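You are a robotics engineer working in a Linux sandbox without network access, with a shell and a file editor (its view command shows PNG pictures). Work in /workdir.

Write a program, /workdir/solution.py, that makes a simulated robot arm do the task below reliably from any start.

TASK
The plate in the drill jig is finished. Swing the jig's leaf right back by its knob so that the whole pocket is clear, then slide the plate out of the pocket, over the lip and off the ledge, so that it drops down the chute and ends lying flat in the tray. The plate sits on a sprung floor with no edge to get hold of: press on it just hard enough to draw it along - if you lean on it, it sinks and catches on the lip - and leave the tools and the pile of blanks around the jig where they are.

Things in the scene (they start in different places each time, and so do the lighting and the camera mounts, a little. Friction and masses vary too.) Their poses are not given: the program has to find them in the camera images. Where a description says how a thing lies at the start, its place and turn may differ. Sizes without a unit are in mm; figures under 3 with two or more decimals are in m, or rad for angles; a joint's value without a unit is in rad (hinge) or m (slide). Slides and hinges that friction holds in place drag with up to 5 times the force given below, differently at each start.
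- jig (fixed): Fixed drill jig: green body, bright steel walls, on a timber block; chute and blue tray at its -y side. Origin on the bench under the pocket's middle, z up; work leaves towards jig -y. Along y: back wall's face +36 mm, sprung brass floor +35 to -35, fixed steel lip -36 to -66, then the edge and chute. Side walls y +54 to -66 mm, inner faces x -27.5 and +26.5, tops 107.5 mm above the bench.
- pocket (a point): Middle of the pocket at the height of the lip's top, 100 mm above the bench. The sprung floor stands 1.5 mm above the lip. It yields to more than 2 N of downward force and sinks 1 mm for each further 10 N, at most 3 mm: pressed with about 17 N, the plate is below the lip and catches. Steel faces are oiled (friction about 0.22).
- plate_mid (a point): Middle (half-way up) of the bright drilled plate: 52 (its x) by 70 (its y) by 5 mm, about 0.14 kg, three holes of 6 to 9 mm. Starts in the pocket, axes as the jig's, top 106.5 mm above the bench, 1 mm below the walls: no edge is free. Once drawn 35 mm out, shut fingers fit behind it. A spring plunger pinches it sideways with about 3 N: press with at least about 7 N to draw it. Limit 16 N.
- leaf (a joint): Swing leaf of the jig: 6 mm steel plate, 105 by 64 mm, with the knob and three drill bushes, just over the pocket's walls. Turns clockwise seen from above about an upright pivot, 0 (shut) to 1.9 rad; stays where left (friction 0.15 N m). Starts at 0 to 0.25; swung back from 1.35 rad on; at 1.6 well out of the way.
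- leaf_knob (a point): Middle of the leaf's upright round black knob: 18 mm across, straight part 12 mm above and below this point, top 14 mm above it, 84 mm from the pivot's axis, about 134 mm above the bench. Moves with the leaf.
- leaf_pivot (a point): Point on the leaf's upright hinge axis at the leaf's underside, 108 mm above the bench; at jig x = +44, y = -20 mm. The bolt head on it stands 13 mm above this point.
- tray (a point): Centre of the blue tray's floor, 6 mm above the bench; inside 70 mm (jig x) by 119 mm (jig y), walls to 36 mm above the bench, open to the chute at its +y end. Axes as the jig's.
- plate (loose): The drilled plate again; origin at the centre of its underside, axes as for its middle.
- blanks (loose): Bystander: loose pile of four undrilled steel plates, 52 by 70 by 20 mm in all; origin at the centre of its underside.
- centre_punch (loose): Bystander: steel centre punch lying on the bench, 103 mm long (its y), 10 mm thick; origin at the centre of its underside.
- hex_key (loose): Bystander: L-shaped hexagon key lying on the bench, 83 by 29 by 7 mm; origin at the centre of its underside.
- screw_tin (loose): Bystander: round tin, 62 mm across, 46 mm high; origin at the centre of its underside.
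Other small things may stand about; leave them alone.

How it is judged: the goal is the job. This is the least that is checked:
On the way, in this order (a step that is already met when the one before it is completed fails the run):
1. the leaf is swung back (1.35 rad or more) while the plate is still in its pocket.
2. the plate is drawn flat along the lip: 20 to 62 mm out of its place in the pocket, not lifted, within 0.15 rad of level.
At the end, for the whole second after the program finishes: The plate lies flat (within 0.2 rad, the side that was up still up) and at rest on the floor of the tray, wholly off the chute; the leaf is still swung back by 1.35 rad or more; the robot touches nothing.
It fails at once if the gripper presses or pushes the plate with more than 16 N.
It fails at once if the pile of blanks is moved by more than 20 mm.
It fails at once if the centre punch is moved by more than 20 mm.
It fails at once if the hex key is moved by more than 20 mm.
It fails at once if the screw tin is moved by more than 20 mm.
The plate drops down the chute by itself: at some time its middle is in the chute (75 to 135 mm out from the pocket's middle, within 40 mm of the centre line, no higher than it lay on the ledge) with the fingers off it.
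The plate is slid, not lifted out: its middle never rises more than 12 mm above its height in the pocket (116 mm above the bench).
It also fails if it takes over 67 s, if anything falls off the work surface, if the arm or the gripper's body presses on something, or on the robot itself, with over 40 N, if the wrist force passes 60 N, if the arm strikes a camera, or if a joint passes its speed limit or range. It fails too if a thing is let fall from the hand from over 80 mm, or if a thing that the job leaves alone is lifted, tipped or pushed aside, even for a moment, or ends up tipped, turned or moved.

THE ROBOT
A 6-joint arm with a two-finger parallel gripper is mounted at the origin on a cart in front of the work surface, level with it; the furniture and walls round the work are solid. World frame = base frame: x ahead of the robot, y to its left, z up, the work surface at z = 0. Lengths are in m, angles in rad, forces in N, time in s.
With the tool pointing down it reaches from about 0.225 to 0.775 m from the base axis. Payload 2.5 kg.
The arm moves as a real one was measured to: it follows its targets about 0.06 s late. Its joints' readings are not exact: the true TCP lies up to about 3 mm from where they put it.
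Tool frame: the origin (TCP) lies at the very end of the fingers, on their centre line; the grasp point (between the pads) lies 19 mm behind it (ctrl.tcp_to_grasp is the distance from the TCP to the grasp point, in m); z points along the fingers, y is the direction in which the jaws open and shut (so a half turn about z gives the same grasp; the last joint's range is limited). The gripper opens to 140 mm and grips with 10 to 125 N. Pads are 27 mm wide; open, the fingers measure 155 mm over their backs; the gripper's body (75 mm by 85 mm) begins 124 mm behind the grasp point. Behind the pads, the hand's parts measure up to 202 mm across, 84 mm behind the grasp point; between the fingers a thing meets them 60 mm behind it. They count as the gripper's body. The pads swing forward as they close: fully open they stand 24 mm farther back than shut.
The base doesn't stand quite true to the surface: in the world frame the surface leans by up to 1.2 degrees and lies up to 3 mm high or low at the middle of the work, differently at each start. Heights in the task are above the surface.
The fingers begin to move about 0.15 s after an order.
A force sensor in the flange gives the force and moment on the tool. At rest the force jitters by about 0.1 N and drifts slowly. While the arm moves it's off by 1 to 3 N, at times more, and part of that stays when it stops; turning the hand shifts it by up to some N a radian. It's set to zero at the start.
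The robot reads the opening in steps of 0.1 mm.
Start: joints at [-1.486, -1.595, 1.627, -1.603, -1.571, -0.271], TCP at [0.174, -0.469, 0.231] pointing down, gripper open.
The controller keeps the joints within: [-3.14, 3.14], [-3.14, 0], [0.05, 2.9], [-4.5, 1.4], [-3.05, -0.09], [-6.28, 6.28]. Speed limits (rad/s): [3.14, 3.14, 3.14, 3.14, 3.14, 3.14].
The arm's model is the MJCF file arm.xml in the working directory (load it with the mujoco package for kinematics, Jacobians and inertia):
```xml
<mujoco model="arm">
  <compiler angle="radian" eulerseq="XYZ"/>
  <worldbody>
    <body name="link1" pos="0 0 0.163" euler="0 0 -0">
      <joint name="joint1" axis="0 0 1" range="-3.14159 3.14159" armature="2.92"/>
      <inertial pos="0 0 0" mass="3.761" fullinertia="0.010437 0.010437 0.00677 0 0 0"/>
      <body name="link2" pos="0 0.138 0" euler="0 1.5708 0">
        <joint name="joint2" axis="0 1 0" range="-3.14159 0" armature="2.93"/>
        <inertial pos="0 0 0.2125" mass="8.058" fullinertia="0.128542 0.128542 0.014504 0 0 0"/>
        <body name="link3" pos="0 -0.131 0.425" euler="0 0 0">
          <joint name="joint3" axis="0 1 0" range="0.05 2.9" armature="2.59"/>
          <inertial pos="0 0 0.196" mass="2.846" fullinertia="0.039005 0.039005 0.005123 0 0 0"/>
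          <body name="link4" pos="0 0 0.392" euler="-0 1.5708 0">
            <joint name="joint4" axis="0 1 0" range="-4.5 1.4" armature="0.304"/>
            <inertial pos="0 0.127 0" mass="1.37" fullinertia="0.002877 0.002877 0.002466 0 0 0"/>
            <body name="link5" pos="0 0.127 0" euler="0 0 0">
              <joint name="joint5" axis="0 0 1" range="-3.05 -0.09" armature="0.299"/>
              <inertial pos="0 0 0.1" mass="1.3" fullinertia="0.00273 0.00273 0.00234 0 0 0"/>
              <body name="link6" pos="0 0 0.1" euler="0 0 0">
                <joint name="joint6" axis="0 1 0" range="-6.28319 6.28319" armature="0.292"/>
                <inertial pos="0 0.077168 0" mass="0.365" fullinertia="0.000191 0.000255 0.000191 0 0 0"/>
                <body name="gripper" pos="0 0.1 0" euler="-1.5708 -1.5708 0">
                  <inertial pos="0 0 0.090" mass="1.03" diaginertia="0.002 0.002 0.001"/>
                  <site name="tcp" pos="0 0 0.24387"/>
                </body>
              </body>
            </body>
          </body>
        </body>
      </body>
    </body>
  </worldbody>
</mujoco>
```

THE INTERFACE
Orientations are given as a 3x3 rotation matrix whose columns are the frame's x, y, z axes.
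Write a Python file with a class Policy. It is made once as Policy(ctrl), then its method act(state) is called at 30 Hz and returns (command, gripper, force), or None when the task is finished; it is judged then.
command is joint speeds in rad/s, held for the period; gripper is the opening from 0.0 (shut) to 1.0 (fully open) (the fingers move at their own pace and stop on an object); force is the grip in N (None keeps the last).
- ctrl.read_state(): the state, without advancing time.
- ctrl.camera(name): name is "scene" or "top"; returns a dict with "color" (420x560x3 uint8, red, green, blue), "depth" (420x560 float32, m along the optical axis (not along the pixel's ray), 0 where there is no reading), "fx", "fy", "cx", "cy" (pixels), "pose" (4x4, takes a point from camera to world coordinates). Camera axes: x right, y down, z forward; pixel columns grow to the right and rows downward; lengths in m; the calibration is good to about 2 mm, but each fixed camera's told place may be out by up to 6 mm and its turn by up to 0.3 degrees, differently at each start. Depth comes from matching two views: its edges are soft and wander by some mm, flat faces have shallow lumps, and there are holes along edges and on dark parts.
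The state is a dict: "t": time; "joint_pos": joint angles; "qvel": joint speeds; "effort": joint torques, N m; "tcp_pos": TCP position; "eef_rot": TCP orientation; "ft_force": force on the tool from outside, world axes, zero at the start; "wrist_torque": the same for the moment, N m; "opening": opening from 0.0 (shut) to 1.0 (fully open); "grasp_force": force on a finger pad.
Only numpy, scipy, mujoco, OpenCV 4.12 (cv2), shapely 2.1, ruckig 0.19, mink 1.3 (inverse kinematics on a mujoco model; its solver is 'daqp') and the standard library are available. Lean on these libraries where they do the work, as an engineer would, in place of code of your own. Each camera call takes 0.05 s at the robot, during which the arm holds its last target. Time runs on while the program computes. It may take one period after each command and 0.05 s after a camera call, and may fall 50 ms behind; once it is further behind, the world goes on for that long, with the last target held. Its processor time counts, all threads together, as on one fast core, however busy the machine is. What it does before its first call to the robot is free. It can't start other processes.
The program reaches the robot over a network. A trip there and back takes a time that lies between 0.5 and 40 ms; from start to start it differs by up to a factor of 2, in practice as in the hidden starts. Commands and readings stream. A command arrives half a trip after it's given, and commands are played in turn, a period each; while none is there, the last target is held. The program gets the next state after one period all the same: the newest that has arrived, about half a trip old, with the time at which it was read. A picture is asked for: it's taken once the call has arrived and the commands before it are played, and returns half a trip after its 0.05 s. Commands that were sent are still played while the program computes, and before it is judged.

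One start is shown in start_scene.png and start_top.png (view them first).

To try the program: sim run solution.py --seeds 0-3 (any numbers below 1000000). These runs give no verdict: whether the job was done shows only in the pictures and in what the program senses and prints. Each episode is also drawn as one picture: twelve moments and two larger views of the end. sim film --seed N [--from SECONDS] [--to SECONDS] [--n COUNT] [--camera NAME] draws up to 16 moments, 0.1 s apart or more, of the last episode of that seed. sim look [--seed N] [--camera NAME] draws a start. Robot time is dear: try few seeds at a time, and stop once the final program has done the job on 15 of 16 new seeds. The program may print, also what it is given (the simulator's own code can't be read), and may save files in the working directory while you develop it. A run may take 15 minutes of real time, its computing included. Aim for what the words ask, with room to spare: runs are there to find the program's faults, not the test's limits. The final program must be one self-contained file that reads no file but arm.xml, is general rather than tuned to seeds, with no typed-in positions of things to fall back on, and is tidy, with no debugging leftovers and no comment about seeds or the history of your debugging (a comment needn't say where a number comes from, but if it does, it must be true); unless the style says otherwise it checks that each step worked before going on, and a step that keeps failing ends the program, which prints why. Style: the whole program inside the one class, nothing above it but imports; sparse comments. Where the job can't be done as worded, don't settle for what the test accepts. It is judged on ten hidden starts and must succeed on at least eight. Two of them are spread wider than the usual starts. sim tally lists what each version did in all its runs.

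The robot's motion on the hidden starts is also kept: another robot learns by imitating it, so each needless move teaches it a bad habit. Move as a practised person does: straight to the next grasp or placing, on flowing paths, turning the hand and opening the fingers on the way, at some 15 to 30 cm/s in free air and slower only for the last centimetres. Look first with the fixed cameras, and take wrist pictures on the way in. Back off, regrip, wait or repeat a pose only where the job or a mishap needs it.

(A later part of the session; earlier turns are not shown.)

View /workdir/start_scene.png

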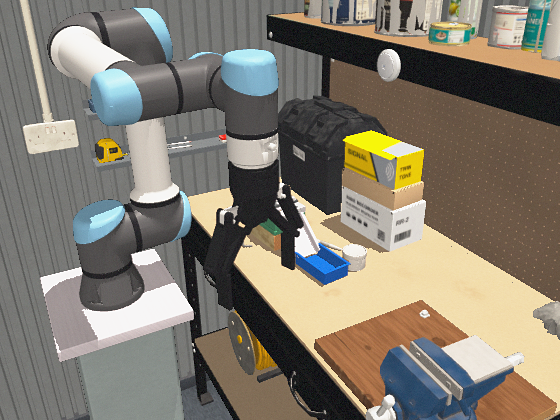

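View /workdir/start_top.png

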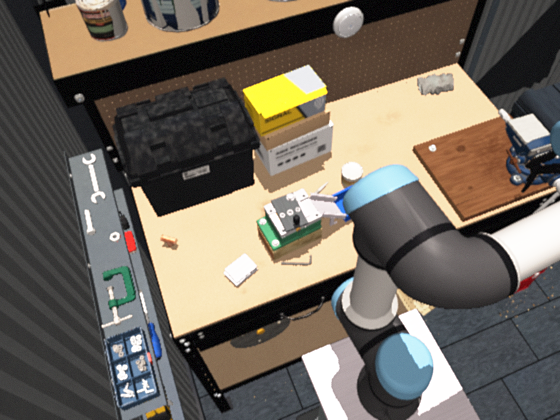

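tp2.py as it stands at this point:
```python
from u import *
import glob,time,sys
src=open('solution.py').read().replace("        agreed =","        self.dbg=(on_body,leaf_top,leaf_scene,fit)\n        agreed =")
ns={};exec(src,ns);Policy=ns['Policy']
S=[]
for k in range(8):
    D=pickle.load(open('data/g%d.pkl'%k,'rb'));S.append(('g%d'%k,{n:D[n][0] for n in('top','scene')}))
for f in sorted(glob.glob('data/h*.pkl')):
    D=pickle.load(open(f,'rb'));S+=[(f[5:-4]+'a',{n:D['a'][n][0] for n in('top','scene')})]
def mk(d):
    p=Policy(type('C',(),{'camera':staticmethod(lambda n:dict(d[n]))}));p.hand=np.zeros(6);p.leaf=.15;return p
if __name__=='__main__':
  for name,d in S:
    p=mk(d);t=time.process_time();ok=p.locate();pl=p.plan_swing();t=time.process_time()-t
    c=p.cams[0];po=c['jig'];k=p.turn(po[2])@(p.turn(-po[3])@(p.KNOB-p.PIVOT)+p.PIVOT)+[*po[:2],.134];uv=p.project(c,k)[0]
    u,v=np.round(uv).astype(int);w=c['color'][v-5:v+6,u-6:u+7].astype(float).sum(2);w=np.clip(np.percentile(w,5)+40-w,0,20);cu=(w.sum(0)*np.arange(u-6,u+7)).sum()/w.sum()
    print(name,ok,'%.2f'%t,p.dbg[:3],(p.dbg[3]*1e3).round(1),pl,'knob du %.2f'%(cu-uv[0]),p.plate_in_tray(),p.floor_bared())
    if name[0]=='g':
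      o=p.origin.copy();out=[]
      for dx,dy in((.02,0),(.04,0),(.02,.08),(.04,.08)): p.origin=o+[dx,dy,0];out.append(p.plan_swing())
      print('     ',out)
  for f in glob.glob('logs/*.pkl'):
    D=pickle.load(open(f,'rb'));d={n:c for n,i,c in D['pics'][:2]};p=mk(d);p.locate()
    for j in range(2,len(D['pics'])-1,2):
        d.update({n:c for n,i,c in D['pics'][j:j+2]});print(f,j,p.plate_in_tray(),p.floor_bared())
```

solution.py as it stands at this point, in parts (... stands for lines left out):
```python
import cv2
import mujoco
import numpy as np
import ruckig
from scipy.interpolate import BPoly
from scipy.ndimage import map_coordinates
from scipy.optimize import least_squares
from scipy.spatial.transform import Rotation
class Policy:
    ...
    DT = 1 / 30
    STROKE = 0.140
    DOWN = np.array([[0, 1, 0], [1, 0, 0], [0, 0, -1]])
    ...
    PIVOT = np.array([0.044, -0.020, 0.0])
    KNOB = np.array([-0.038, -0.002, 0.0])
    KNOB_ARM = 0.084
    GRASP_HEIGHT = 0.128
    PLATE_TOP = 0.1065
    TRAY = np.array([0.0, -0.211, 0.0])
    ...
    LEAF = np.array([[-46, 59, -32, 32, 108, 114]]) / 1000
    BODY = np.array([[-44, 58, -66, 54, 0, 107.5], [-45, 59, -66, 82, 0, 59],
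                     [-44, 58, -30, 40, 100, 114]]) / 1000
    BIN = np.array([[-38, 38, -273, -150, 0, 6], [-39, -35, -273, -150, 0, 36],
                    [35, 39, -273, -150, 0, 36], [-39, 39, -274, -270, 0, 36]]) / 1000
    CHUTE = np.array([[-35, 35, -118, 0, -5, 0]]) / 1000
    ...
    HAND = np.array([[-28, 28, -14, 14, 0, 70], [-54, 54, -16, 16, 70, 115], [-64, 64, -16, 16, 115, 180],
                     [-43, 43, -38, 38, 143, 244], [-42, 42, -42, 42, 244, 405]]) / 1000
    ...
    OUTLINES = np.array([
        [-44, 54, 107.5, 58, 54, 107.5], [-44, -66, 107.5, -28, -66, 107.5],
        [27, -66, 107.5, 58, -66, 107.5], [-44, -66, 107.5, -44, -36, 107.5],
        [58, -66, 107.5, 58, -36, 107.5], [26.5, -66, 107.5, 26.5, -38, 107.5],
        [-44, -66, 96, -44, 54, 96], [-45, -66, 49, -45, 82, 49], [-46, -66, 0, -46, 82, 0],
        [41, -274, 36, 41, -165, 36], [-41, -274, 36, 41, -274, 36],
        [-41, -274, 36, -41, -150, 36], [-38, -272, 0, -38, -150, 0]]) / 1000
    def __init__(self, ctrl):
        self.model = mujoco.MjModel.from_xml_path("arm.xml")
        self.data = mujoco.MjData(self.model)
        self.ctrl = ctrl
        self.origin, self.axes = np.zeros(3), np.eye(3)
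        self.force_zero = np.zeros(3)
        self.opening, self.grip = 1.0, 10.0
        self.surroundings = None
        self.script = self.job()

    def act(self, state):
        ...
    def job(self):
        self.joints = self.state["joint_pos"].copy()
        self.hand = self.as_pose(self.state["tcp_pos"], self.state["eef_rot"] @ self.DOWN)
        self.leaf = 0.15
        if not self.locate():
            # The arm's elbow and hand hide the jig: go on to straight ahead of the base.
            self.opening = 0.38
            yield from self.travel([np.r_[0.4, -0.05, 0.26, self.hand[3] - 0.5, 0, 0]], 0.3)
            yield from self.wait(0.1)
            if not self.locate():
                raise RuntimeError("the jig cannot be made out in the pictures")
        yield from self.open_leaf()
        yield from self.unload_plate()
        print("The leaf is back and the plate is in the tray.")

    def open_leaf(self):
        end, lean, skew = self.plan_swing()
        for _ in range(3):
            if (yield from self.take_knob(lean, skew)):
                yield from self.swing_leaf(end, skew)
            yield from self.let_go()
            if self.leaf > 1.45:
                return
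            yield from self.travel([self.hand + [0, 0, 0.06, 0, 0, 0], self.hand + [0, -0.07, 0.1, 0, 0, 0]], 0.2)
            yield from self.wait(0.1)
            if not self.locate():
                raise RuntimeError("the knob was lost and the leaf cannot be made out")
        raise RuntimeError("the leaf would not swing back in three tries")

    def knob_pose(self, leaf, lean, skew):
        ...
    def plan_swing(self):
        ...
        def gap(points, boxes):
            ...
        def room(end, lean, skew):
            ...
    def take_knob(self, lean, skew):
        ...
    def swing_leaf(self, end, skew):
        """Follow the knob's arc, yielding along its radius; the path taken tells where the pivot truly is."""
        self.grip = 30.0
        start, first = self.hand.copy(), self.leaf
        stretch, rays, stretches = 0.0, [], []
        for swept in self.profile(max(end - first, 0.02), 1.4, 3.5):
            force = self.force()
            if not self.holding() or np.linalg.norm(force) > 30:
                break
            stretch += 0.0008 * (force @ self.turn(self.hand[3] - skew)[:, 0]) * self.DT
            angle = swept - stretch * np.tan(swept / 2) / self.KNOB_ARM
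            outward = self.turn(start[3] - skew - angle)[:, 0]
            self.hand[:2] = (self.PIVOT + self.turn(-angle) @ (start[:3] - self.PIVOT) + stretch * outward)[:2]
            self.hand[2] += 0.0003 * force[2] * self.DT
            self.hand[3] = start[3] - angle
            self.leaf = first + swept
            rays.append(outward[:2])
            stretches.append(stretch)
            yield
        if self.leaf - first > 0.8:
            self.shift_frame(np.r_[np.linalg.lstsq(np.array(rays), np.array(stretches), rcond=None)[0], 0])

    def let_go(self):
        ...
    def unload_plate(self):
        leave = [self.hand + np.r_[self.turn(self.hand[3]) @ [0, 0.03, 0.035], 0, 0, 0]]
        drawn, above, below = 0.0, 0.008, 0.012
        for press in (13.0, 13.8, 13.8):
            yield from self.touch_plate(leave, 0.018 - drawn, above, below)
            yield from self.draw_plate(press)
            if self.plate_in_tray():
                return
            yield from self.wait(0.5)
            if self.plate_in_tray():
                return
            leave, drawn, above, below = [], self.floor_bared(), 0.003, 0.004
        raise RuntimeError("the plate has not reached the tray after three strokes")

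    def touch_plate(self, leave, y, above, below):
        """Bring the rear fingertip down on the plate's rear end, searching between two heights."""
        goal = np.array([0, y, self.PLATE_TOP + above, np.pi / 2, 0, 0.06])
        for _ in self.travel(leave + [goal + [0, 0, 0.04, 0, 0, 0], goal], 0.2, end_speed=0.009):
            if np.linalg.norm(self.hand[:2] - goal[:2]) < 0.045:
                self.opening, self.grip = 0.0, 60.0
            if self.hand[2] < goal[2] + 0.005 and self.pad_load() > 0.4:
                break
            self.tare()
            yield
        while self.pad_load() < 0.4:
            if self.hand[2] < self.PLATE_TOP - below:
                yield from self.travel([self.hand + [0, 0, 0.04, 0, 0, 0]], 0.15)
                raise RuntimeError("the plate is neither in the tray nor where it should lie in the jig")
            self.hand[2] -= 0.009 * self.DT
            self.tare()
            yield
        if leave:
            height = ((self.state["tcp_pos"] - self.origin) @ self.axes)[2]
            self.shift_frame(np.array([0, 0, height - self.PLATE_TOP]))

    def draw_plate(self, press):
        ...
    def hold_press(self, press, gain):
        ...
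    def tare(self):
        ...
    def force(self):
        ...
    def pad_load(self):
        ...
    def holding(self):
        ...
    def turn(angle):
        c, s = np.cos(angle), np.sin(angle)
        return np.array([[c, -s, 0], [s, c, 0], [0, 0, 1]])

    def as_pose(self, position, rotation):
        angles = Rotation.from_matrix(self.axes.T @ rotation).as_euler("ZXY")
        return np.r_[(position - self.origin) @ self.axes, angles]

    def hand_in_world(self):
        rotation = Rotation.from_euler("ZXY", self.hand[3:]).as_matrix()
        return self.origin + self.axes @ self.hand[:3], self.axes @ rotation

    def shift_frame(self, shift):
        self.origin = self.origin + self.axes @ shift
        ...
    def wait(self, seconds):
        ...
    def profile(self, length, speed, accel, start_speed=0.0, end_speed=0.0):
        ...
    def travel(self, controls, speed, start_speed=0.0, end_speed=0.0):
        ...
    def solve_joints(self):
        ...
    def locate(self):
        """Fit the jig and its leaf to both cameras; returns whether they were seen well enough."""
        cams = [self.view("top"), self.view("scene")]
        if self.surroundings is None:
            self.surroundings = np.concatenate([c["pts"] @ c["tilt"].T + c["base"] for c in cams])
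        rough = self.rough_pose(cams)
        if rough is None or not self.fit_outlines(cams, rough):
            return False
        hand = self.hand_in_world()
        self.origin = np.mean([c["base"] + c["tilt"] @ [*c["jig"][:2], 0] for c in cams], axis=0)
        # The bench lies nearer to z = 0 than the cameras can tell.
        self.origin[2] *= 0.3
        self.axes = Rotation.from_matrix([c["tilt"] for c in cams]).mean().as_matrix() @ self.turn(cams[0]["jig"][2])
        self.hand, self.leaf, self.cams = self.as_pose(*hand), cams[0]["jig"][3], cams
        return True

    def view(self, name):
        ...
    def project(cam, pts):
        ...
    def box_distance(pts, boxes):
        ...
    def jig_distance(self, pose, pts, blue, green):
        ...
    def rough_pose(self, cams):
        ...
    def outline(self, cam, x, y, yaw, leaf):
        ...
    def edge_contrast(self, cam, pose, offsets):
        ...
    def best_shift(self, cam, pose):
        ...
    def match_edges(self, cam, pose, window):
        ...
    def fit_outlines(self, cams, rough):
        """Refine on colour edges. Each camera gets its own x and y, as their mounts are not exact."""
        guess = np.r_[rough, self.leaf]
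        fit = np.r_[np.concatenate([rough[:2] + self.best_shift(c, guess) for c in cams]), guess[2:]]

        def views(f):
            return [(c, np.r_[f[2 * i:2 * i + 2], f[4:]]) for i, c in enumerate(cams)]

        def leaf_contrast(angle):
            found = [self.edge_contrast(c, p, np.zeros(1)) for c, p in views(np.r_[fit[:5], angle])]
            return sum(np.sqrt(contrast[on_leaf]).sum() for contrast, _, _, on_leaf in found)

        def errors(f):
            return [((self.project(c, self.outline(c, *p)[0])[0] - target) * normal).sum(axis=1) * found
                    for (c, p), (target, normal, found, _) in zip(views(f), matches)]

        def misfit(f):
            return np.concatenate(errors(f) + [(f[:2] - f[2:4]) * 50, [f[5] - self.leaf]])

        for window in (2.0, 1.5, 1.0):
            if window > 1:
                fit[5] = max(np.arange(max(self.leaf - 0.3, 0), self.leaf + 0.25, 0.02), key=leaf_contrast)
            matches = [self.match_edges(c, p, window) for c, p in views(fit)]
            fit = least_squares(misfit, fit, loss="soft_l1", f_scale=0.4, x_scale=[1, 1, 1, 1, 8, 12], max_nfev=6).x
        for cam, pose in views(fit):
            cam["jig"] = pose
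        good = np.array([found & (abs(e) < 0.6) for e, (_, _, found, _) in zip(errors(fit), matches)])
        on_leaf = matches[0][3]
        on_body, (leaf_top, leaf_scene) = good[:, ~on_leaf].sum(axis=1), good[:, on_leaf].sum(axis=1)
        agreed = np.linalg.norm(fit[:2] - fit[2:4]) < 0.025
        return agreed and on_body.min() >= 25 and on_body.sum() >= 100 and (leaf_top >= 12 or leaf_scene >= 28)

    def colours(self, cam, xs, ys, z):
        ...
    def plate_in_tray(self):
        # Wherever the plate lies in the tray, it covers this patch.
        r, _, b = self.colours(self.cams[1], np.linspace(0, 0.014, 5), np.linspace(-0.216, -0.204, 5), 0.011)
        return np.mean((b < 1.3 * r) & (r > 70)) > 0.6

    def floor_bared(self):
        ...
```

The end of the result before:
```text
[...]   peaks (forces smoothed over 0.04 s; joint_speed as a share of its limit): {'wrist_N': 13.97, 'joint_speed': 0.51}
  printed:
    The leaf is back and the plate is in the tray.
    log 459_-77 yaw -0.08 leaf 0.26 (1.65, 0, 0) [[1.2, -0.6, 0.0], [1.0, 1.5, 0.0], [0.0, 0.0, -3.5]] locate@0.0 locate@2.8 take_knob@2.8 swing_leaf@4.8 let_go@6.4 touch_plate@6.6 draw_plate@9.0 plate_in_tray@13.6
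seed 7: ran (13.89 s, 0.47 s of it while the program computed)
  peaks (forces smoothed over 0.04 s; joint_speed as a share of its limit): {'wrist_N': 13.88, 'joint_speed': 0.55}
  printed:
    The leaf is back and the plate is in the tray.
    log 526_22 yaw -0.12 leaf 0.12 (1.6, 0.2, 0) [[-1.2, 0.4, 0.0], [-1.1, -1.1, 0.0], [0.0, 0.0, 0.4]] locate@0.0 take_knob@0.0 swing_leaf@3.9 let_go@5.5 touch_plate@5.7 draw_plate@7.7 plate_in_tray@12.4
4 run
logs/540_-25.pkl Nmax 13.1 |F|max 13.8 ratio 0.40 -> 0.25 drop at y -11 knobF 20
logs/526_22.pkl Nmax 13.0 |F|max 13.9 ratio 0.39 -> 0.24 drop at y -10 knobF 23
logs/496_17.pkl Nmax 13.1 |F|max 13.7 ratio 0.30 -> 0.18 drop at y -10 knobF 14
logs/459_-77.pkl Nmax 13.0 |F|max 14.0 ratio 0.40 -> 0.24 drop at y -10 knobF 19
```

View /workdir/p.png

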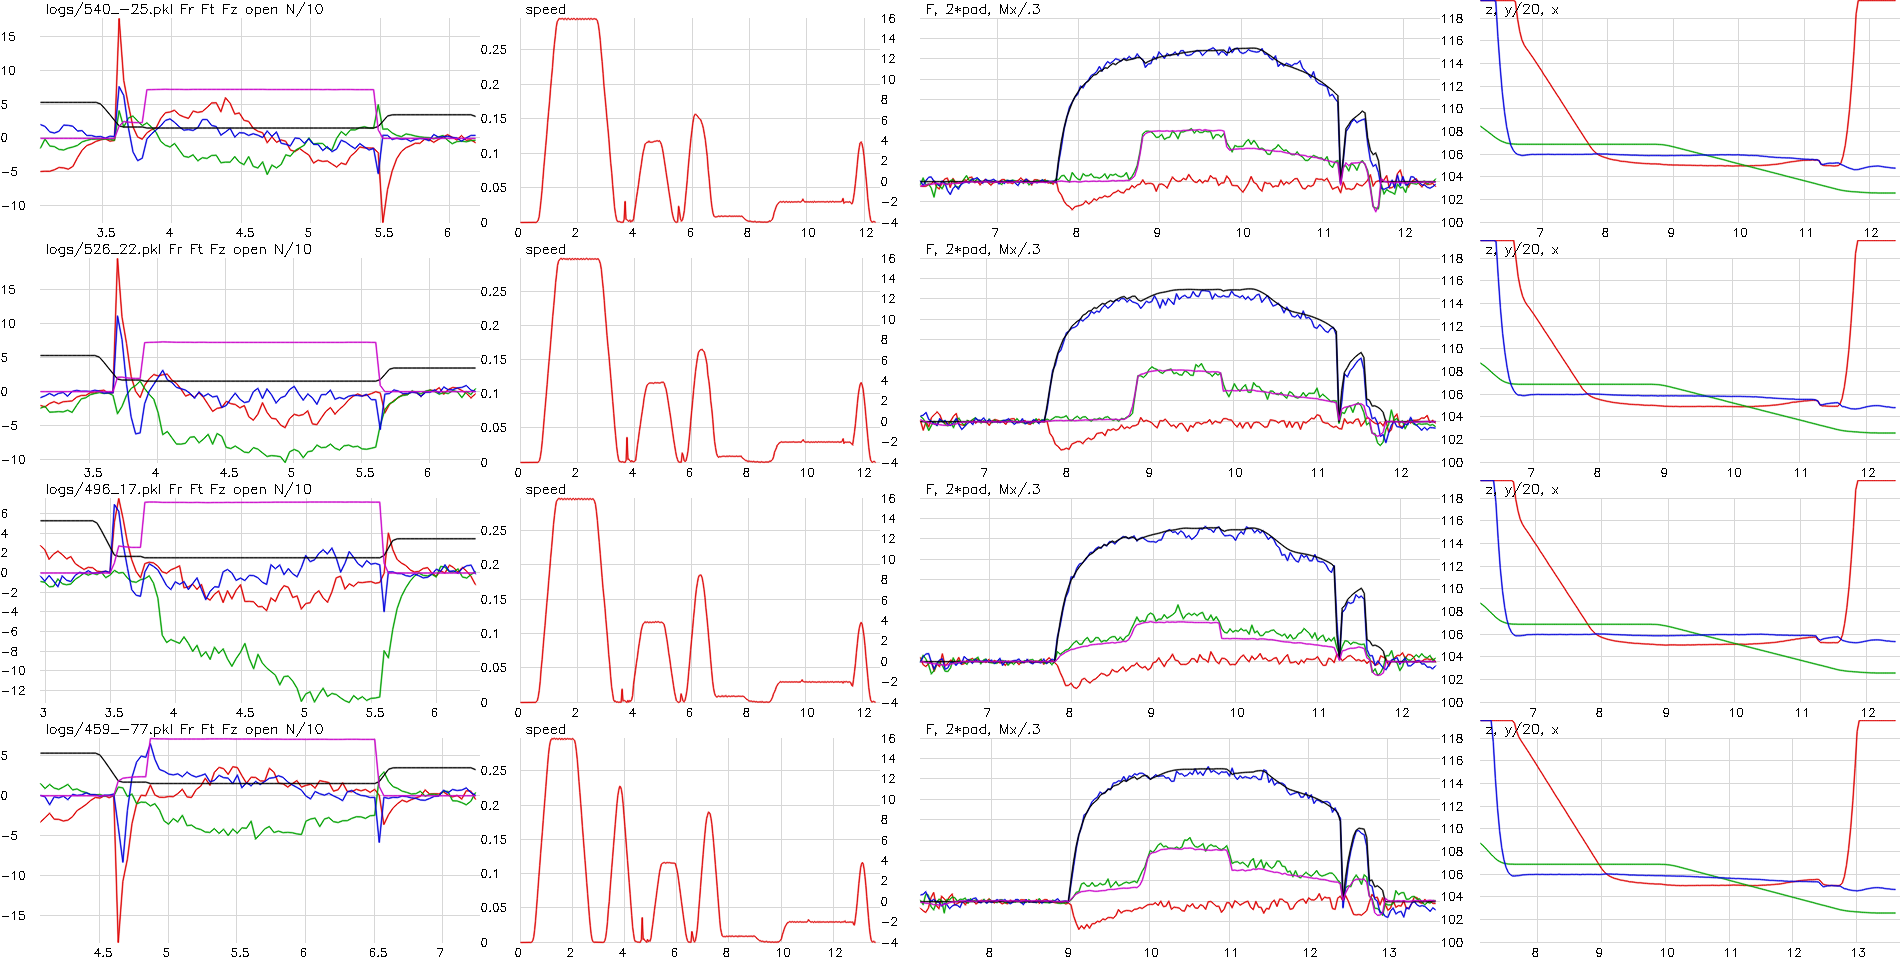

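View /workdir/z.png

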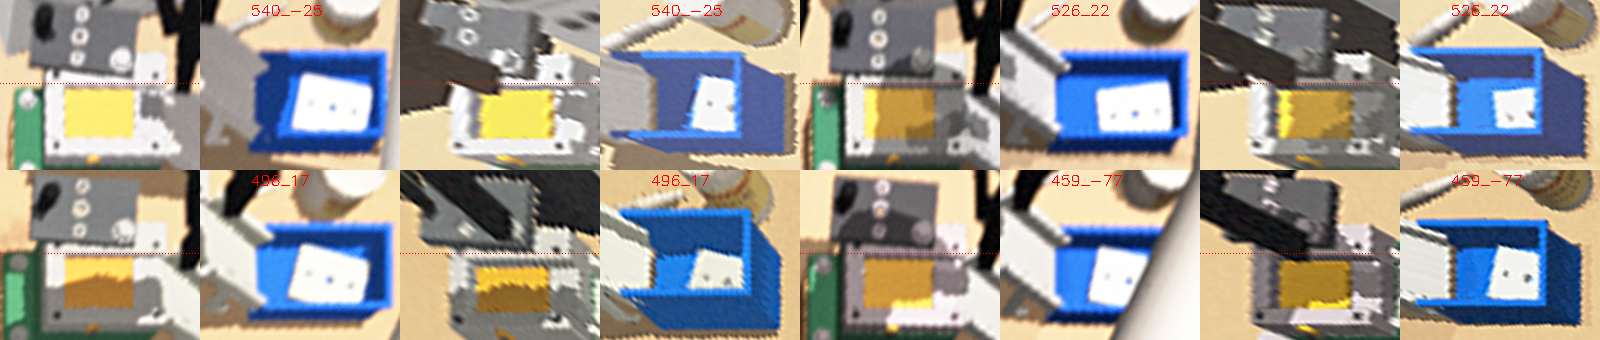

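```bash
cd /workdir; python - <<'E'
s=open('solution.py').read()
def R(a,b):
    global s
    assert s.count(a)==1,a
    s=s.replace(a,b)
R('''        self.leaf = 0.15
        if not self.locate():
            # The arm's elbow and hand hide the jig: go on to straight ahead of the base.
            self.opening = 0.38
            yield from self.travel([np.r_[0.4, -0.05, 0.26, self.hand[3] - 0.5, 0, 0]], 0.3)
''','''        if not self.locate():
            # The elbow and hand hide too much of the jig: look again from just short of it.
            self.opening = 0.38
            stop = self.turn(self.bearing - 0.2) @ [0.42, 0, 0.24]
            yield from self.travel([np.r_[stop, self.hand[3] - 0.5, 0, 0]], 0.3)
''')
R("        self.surroundings = None\n","        self.surroundings = self.cams = None\n        self.bearing, self.leaf = 0.0, 0.15\n")
R('''        if rough is None or not self.fit_outlines(cams, rough):
            return False
''','''        if rough is None:
            return False
        self.bearing = np.arctan2(rough[1], rough[0])
        if not self.fit_outlines(cams, rough):
            return False
''')
R("(leaf_top >= 12 or leaf_scene >= 28)","leaf_top + leaf_scene / 2 >= 14")
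R('''            yield from self.travel([self.hand + [0, 0, 0.06, 0, 0, 0], self.hand + [0, -0.07, 0.1, 0, 0, 0]], 0.2)
''','''            aside = [self.hand + [0, 0, 0.05, 0, 0, 0], self.hand + [-0.04, -0.07, 0.1, 0, 0, 0]]
            yield from self.travel(aside, 0.2)
''')
R("            self.leaf = first + swept\n","            lag = self.sensed_pose()[3] - self.hand[3]\n            self.leaf = first + swept - np.arcsin(np.sin(lag))\n")
R('''        if leave:
            height = ((self.state["tcp_pos"] - self.origin) @ self.axes)[2]
            self.shift_frame(np.array([0, 0, height - self.PLATE_TOP]))
''','''        self.shift_frame(np.array([0, 0, self.sensed_pose()[2] - self.PLATE_TOP]))
''')
R('''self.hand = self.as_pose(self.state["tcp_pos"], self.state["eef_rot"] @ self.DOWN)''','self.hand = self.sensed_pose()')
R('''    def hand_in_world(self):''','''    def sensed_pose(self):
        return self.as_pose(self.state["tcp_pos"], self.state["eef_rot"] @ self.DOWN)

    def hand_in_world(self):''')
R("np.linspace(0, 0.014, 5)","np.linspace(0.003, 0.015, 5)")
open('solution.py','w').write(s)
E
cat > tp4.py <<'E'
exec(open('tp2.py').read().split("if __name__")[0])
rng=np.random.default_rng(0)
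def knob(p): return p.origin+p.axes@p.knob_pose(p.leaf,0,0)[:3]
def occ(c,du,dv):
    P=cloud(c);m=(c['depth']>0)&(P[...,2]>.2)&(P[...,0]<.35)&(P[...,0]>-.15)&(P[...,1]<.2)&(P[...,1]>-.65)
    m=cv2.morphologyEx(m.astype(np.uint8),cv2.MORPH_CLOSE,np.ones((7,7)))>0
    sh=lambda a:np.roll(a,(dv,du),(0,1));c=dict(c);m=sh(m)
    c['color']=np.where(m[...,None],sh(c['color']),c['color']);c['depth']=np.where(m,sh(c['depth']),c['depth']);return c
n=0
for name,d in S[:8]:
    p=mk(d);assert p.locate();k0=knob(p);a0=p.cams[0]['jig'][2];out=[]
    for i in range(14):
        e={'top':occ(d['top'],-rng.integers(0,50),rng.integers(-20,10)),'scene':occ(d['scene'],rng.integers(-15,40),rng.integers(-10,25))}
        q=mk(e);ok=q.locate()
        out.append('%.1f/%.0f'%(np.linalg.norm((knob(q)-k0)[:2])*1e3,abs(q.cams[0]['jig'][2]-a0)*1e3) if ok else '(look %.2f)'%(q.bearing-p.bearing))
    print(name,' '.join(out))
E
OMP_NUM_THREADS=1 python tp4.py
```

```text
g0 0.5/2 0.2/0 0.3/2 0.1/1 0.3/2 0.2/1 0.2/1 0.6/1 0.1/0 0.3/2 0.4/1 0.3/2 0.1/1 0.3/1
g1 0.7/6 0.6/2 0.6/4 0.5/1 0.8/7 0.1/0 0.2/0 0.4/0 0.4/3 0.6/5 0.5/3 0.1/0 0.4/0 0.1/0
g2 (look 0.00) 0.5/6 0.7/3 0.2/4 (look -0.00) 0.4/5 0.8/5 0.4/1 0.3/5 0.3/3 1.5/0 0.4/3 1.0/1 0.2/0
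g3 0.9/9 1.7/14 1.4/12 (look 0.00) (look 0.00) (look -0.00) 1.4/12 1.0/9 0.2/1 (look 0.00) (look 0.00) 1.5/14 1.5/13 0.3/3
g4 (look 0.00) 0.0/0 1.4/4 1.4/0 (look -0.00) 1.2/3 (look 0.00) 0.1/0 0.3/3 (look 0.00) (look 0.00) 2.1/4 1.8/2 1.2/2
g5 0.6/0 0.9/1 (look 0.00) (look -0.00) (look 0.00) 0.2/1 0.1/1 (look -0.00) (look 0.00) 0.6/0 (look -0.00) (look -0.00) (look -0.00) (look -0.00)
g6 3.0/0 (look 0.00) (look 0.01) 0.4/2 0.3/3 (look 0.00) 3.1/5 (look 0.00) 0.3/1 (look 0.00) (look -0.00) (look 0.01) (look 0.01) 1.9/2
g7 0.1/0 0.7/0 1.3/1 0.1/0 0.3/2 0.7/2 0.0/0 0.0/0 24.3/2 0.3/0 0.9/0 0.3/4 0.7/0 0.1/2
```

```bash
cd /workdir; sed -i "s/^        out.append/        if ok and np.linalg.norm((knob(q)-k0)[:2])>.004: print(p.dbg,q.dbg);cv2.imwrite('z.png',cv2.resize(np.hstack([e[n]['color'][130:290,220:400,::-1] for n in e]),None,fx=4,fy=4))\n        out.append/" tp4.py; OMP_NUM_THREADS=1 python tp4.py | grep array
```

View /workdir/z.png

```text
(array([ 83, 106]), np.int64(37), np.int64(6), array([ 0.5308243 ,  0.02260779,  0.52553237,  0.02169927, -0.11858228,
        0.11812355])) (array([51, 50]), np.int64(16), np.int64(0), array([ 0.53058227,  0.02289611,  0.52626214,  0.02132767, -0.12101791,
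```

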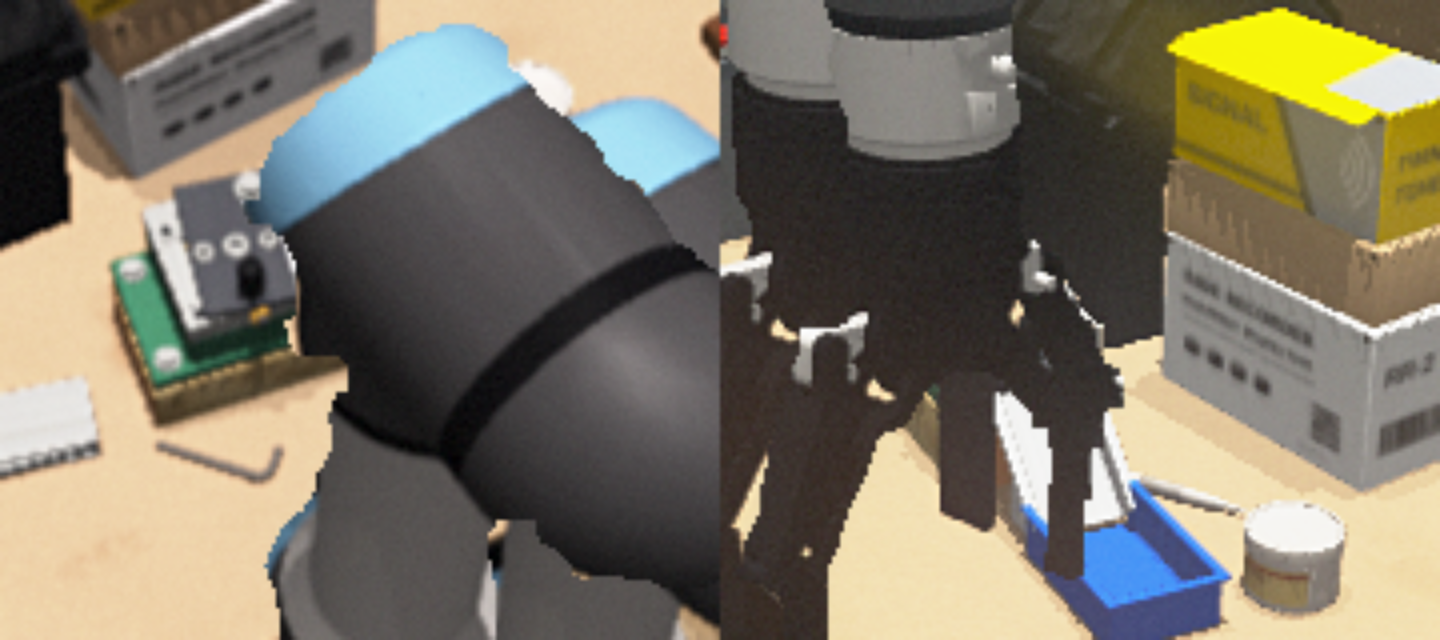

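```bash
cd /workdir; python - <<'E'
s=open('solution.py').read()
def R(a,b):
    global s
    assert s.count(a)==1,a
    s=s.replace(a,b)
R("np.arange(max(self.leaf - 0.3, 0), self.leaf + 0.25, 0.02)","np.arange(max(self.leaf - 0.2, 0), self.leaf + 0.18, 0.02)")
R("""            return sum(np.sqrt(contrast[on_leaf]).sum() for contrast, _, _, on_leaf in found)
""","""            contrast = np.concatenate([c[on_leaf] for c, _, _, on_leaf in found])
            return (np.sqrt(contrast[contrast > 0]) - 0.3).sum()
""")
open('solution.py','w').write(s)
E
OMP_NUM_THREADS=1 python tp4.py
cat solution.py wrap.txt > dev.py
cat dev.py - > f1.py <<'E'
_B2=Policy
class Policy(_B2):
    k=0
    def locate(s):
        ok=_Base.locate(s)
        if ok and not hasattr(s,'did'):
            s.did=1; s.shift_frame(np.array([0.007,-0.009,0.0]))
        return ok
    def draw_plate(s,p):
        s.k+=1
        return _Base.draw_plate(s,8.5 if s.k==1 else p)
E
cat dev.py - > f2.py <<'E'
_B2=Policy
class Policy(_B2):
    def locate(s):
        ok=_Base.locate(s)
        if ok and not hasattr(s,'did'):
            s.did=1; s.shift_frame(np.array([0.0,-0.028,0.0]))
        return ok
E
sim run f1.py --seeds 6 | grep -v drawn; sim run f2.py --seeds 3 | grep -v drawn; python lp.py 2
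```

View /workdir/p.png

View /workdir/z.png

```text
g0 0.5/2 0.2/0 0.3/2 0.1/1 0.3/2 0.2/1 0.2/1 0.6/1 0.1/0 0.3/2 0.4/1 0.3/2 0.1/1 0.3/1
g1 0.7/6 0.6/2 0.6/4 0.5/1 0.8/7 0.1/0 0.2/0 0.4/0 0.4/3 0.6/5 0.5/3 0.1/0 0.4/0 0.1/0
g2 (look 0.00) 0.5/5 0.7/3 0.2/4 (look -0.00) 0.4/5 0.8/5 0.4/1 0.3/5 0.3/3 1.0/1 0.4/3 1.0/1 0.2/0
g3 0.9/9 1.7/14 1.4/12 (look 0.00) (look 0.00) (look -0.00) 1.4/12 1.0/9 0.2/1 (look 0.00) (look 0.00) 1.5/14 1.5/13 0.3/3
g4 (look 0.00) 0.0/0 1.4/4 1.1/1 (look -0.00) 1.2/3 (look 0.00) 0.1/0 0.3/3 (look 0.00) (look 0.00) 2.1/4 2.0/2 1.0/2
g5 0.6/0 0.9/1 (look 0.00) (look -0.00) (look 0.00) 0.1/1 0.2/1 (look -0.00) (look 0.00) 0.6/0 (look -0.00) (look -0.00) (look -0.00) (look -0.00)
g6 3.0/0 (look 0.00) (look 0.01) 0.4/2 0.3/3 (look 0.00) 3.1/5 (look 0.00) 0.3/1 (look 0.00) (look -0.00) (look 0.01) (look 0.01) 1.9/2
g7 0.3/0 0.5/0 1.1/1 0.1/0 0.2/2 0.6/2 0.2/0 0.1/0 1.1/2 0.4/0 0.8/0 0.3/4 0.6/0 0.1/1
seed 6: ran (13.76 s, 0.27 s of it while the program computed)
  peaks (forces smoothed over 0.04 s; joint_speed as a share of its limit): {'wrist_N': 20.21, 'joint_speed': 0.5}
  printed:
    The leaf is back and the plate is in the tray.
    log 480_-41 yaw -0.05 leaf 0.04 (1.65, 0, 0) [[7.0, -9.0, 0.0], [-8.1, 2.1, 0.0], [1.3, 5.2, 0.0], [0.0, 0.0, -1.7]] locate@0.0 take_knob@0.0 swing_leaf@3.8 let_go@5.5 touch_plate@5.7 draw_plate@7.9 plate_in_tray@12.3
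1 run
seed 3: ran (17.47 s, 0.38 s of it while the program computed)
  peaks (forces smoothed over 0.04 s; joint_speed as a share of its limit): {'wrist_N': 13.83, 'joint_speed': 0.51}
  printed:
    The leaf is back and the plate is in the tray.
    log 493_51 yaw 0.04 leaf 0.03 (1.65, 0, 0) [[0.0, -28.0, 0.0], [0.4, -0.1, 0.0], [0.2, 1.0, 0.0], [0.0, 0.0, -3.2]] locate@0.0 take_knob@0.0 let_go@3.4 locate@5.0 take_knob@5.0 swing_leaf@7.1 let_go@8.8 touch_plate@9.0 draw_plate@11.4 plate_in_tray@16.0
1 run
logs/480_-41.pkl Nmax 8.4 |F|max 9.4 ratio 0.47 -> 0.25 drop at y -10 knobF 20
logs/493_51.pkl Nmax 12.9 |F|max 13.8 ratio 0.37 -> 0.23 drop at y -10 knobF 11
```

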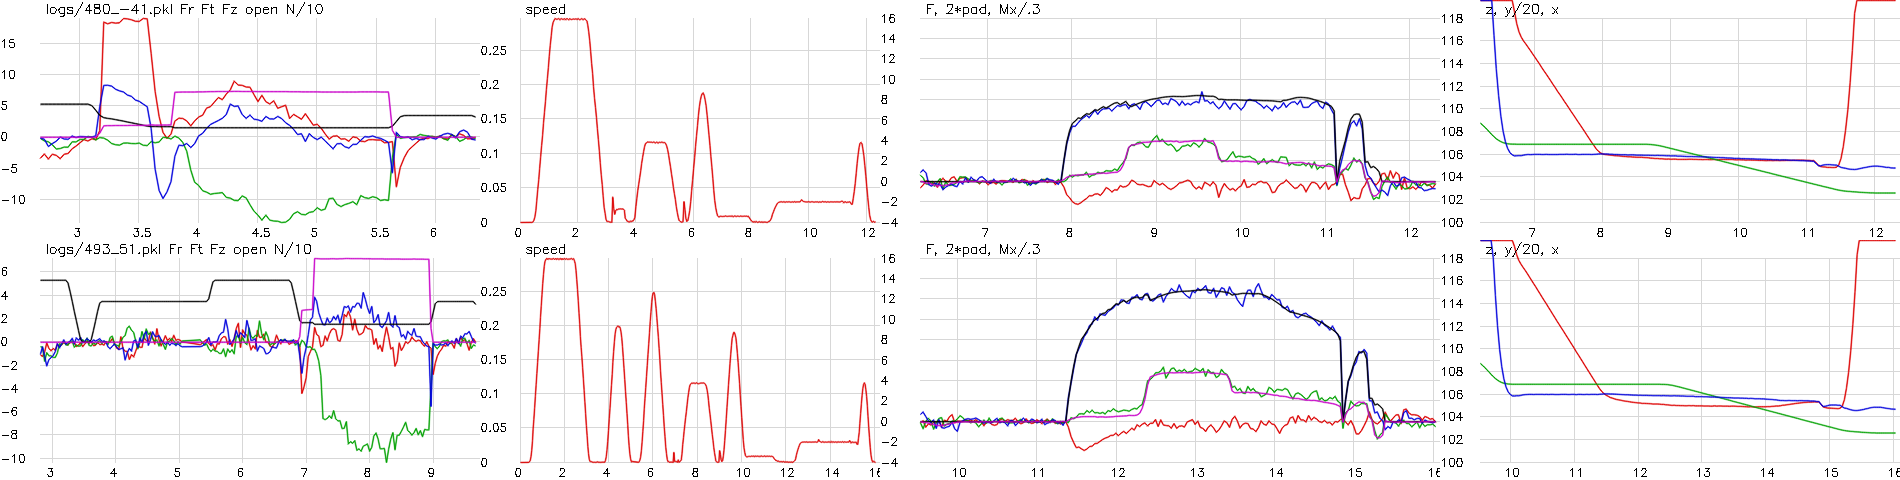

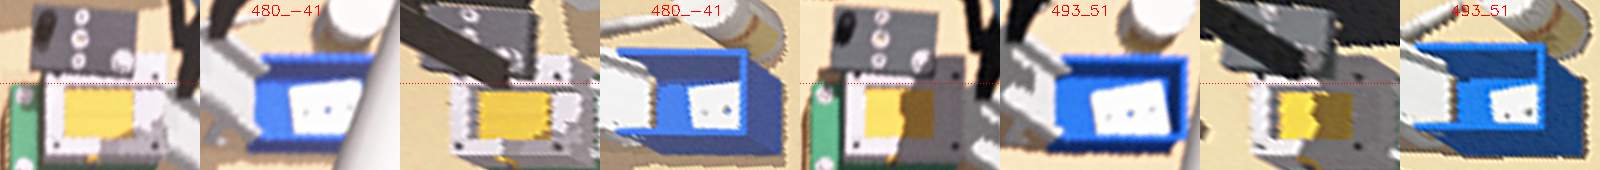

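```bash
cd /workdir; sed -i 's/for press in (13.0, 13.8, 13.8)/for press in (12.0, 13.5, 13.8)/' solution.py
cat solution.py wrap.txt > dev.py
cat dev.py - > f1.py <<'E'
_B2=Policy
class Policy(_B2):
    k=0
    def plan_swing(s):
        _B2.plan_swing(s); s.plan=(1.53,.35,.5); return s.plan
    def draw_plate(s,p):
        s.k+=1
        return _Base.draw_plate(s,5.5 if s.k==1 else p)
    def floor_bared(s):
        r=_Base.floor_bared(s); print('bared',r); return r
E
sim run f1.py --seeds 2 | grep -v drawn; python lp.py 1
```

View /workdir/p.png

View /workdir/z.png

```text
seed 2: ran (20.08 s, 0.26 s of it while the program computed)
  peaks (forces smoothed over 0.04 s; joint_speed as a share of its limit): {'wrist_N': 14.41, 'joint_speed': 0.56}
  printed:
    bared 0.0
    The leaf is back and the plate is in the tray.
    log 511_-75 yaw -0.18 leaf 0.15 (1.53, 0.35, 0.5) [[1.5, 0.2, 0.0], [-0.4, -1.2, 0.0], [0.0, 0.0, -4.7], [0.0, 0.0, -0.1]] locate@0.0 take_knob@0.0 swing_leaf@3.5 let_go@5.0 touch_plate@5.2 draw_plate@7.9 plate_in_tray@11.8 plate_in_tray@12.4 touch_plate@12.4 draw_plate@14.0 plate_in_tray@18.6
1 run
logs/511_-75.pkl Nmax 13.9 |F|max 14.4 ratio 0.42 -> 0.02 drop at y -42 knobF 21
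```

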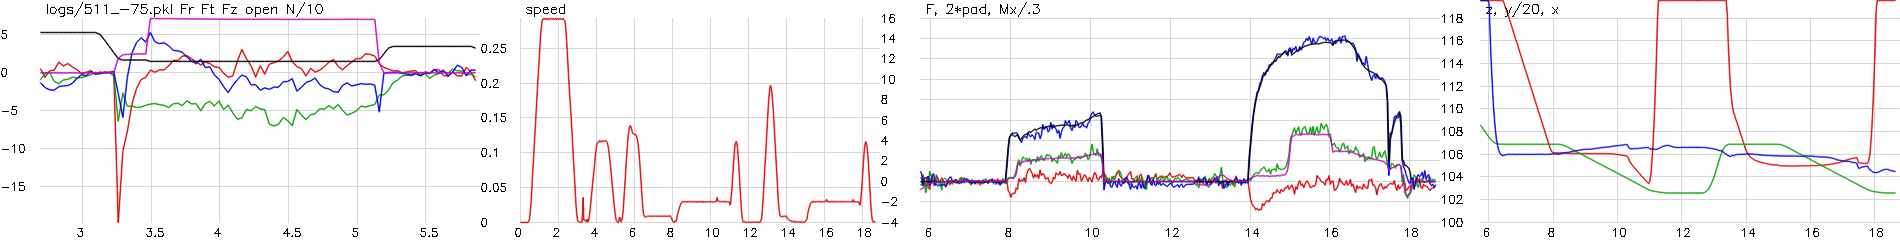

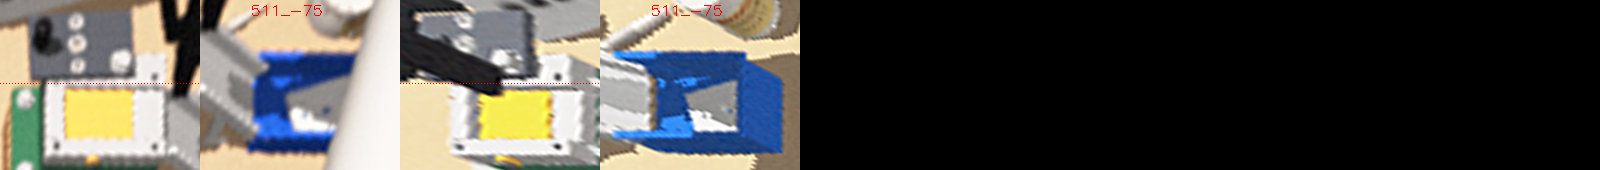

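```bash
cd /workdir; sim film --seed 2 --from 17.6 --to 19.1 --n 16 --camera scene; python - <<'E'
import cv2,glob,os,numpy as np
f=max(glob.glob('pics/part*'),key=os.path.getmtime);im=cv2.imread(f);print(im.shape);h,w=im.shape[0]//4,im.shape[1]//4
T=[]
for i in range(16):
    t=im[i//4*h:(i//4+1)*h,i%4*w:(i%4+1)*w];c=cv2.resize(t[int(.45*h):int(.8*h),int(.45*w):int(.72*w)],(420,400),interpolation=cv2.INTER_CUBIC);c[:14,:90]=t[:14,:90];T.append(c)
cv2.imwrite('z.png',np.vstack([np.hstack(T[i:i+4]) for i in range(0,16,4)]))
E
```

View /workdir/z.png

```text
picture: /workdir/pics/part_1_2.png
(900, 1200, 3)
```

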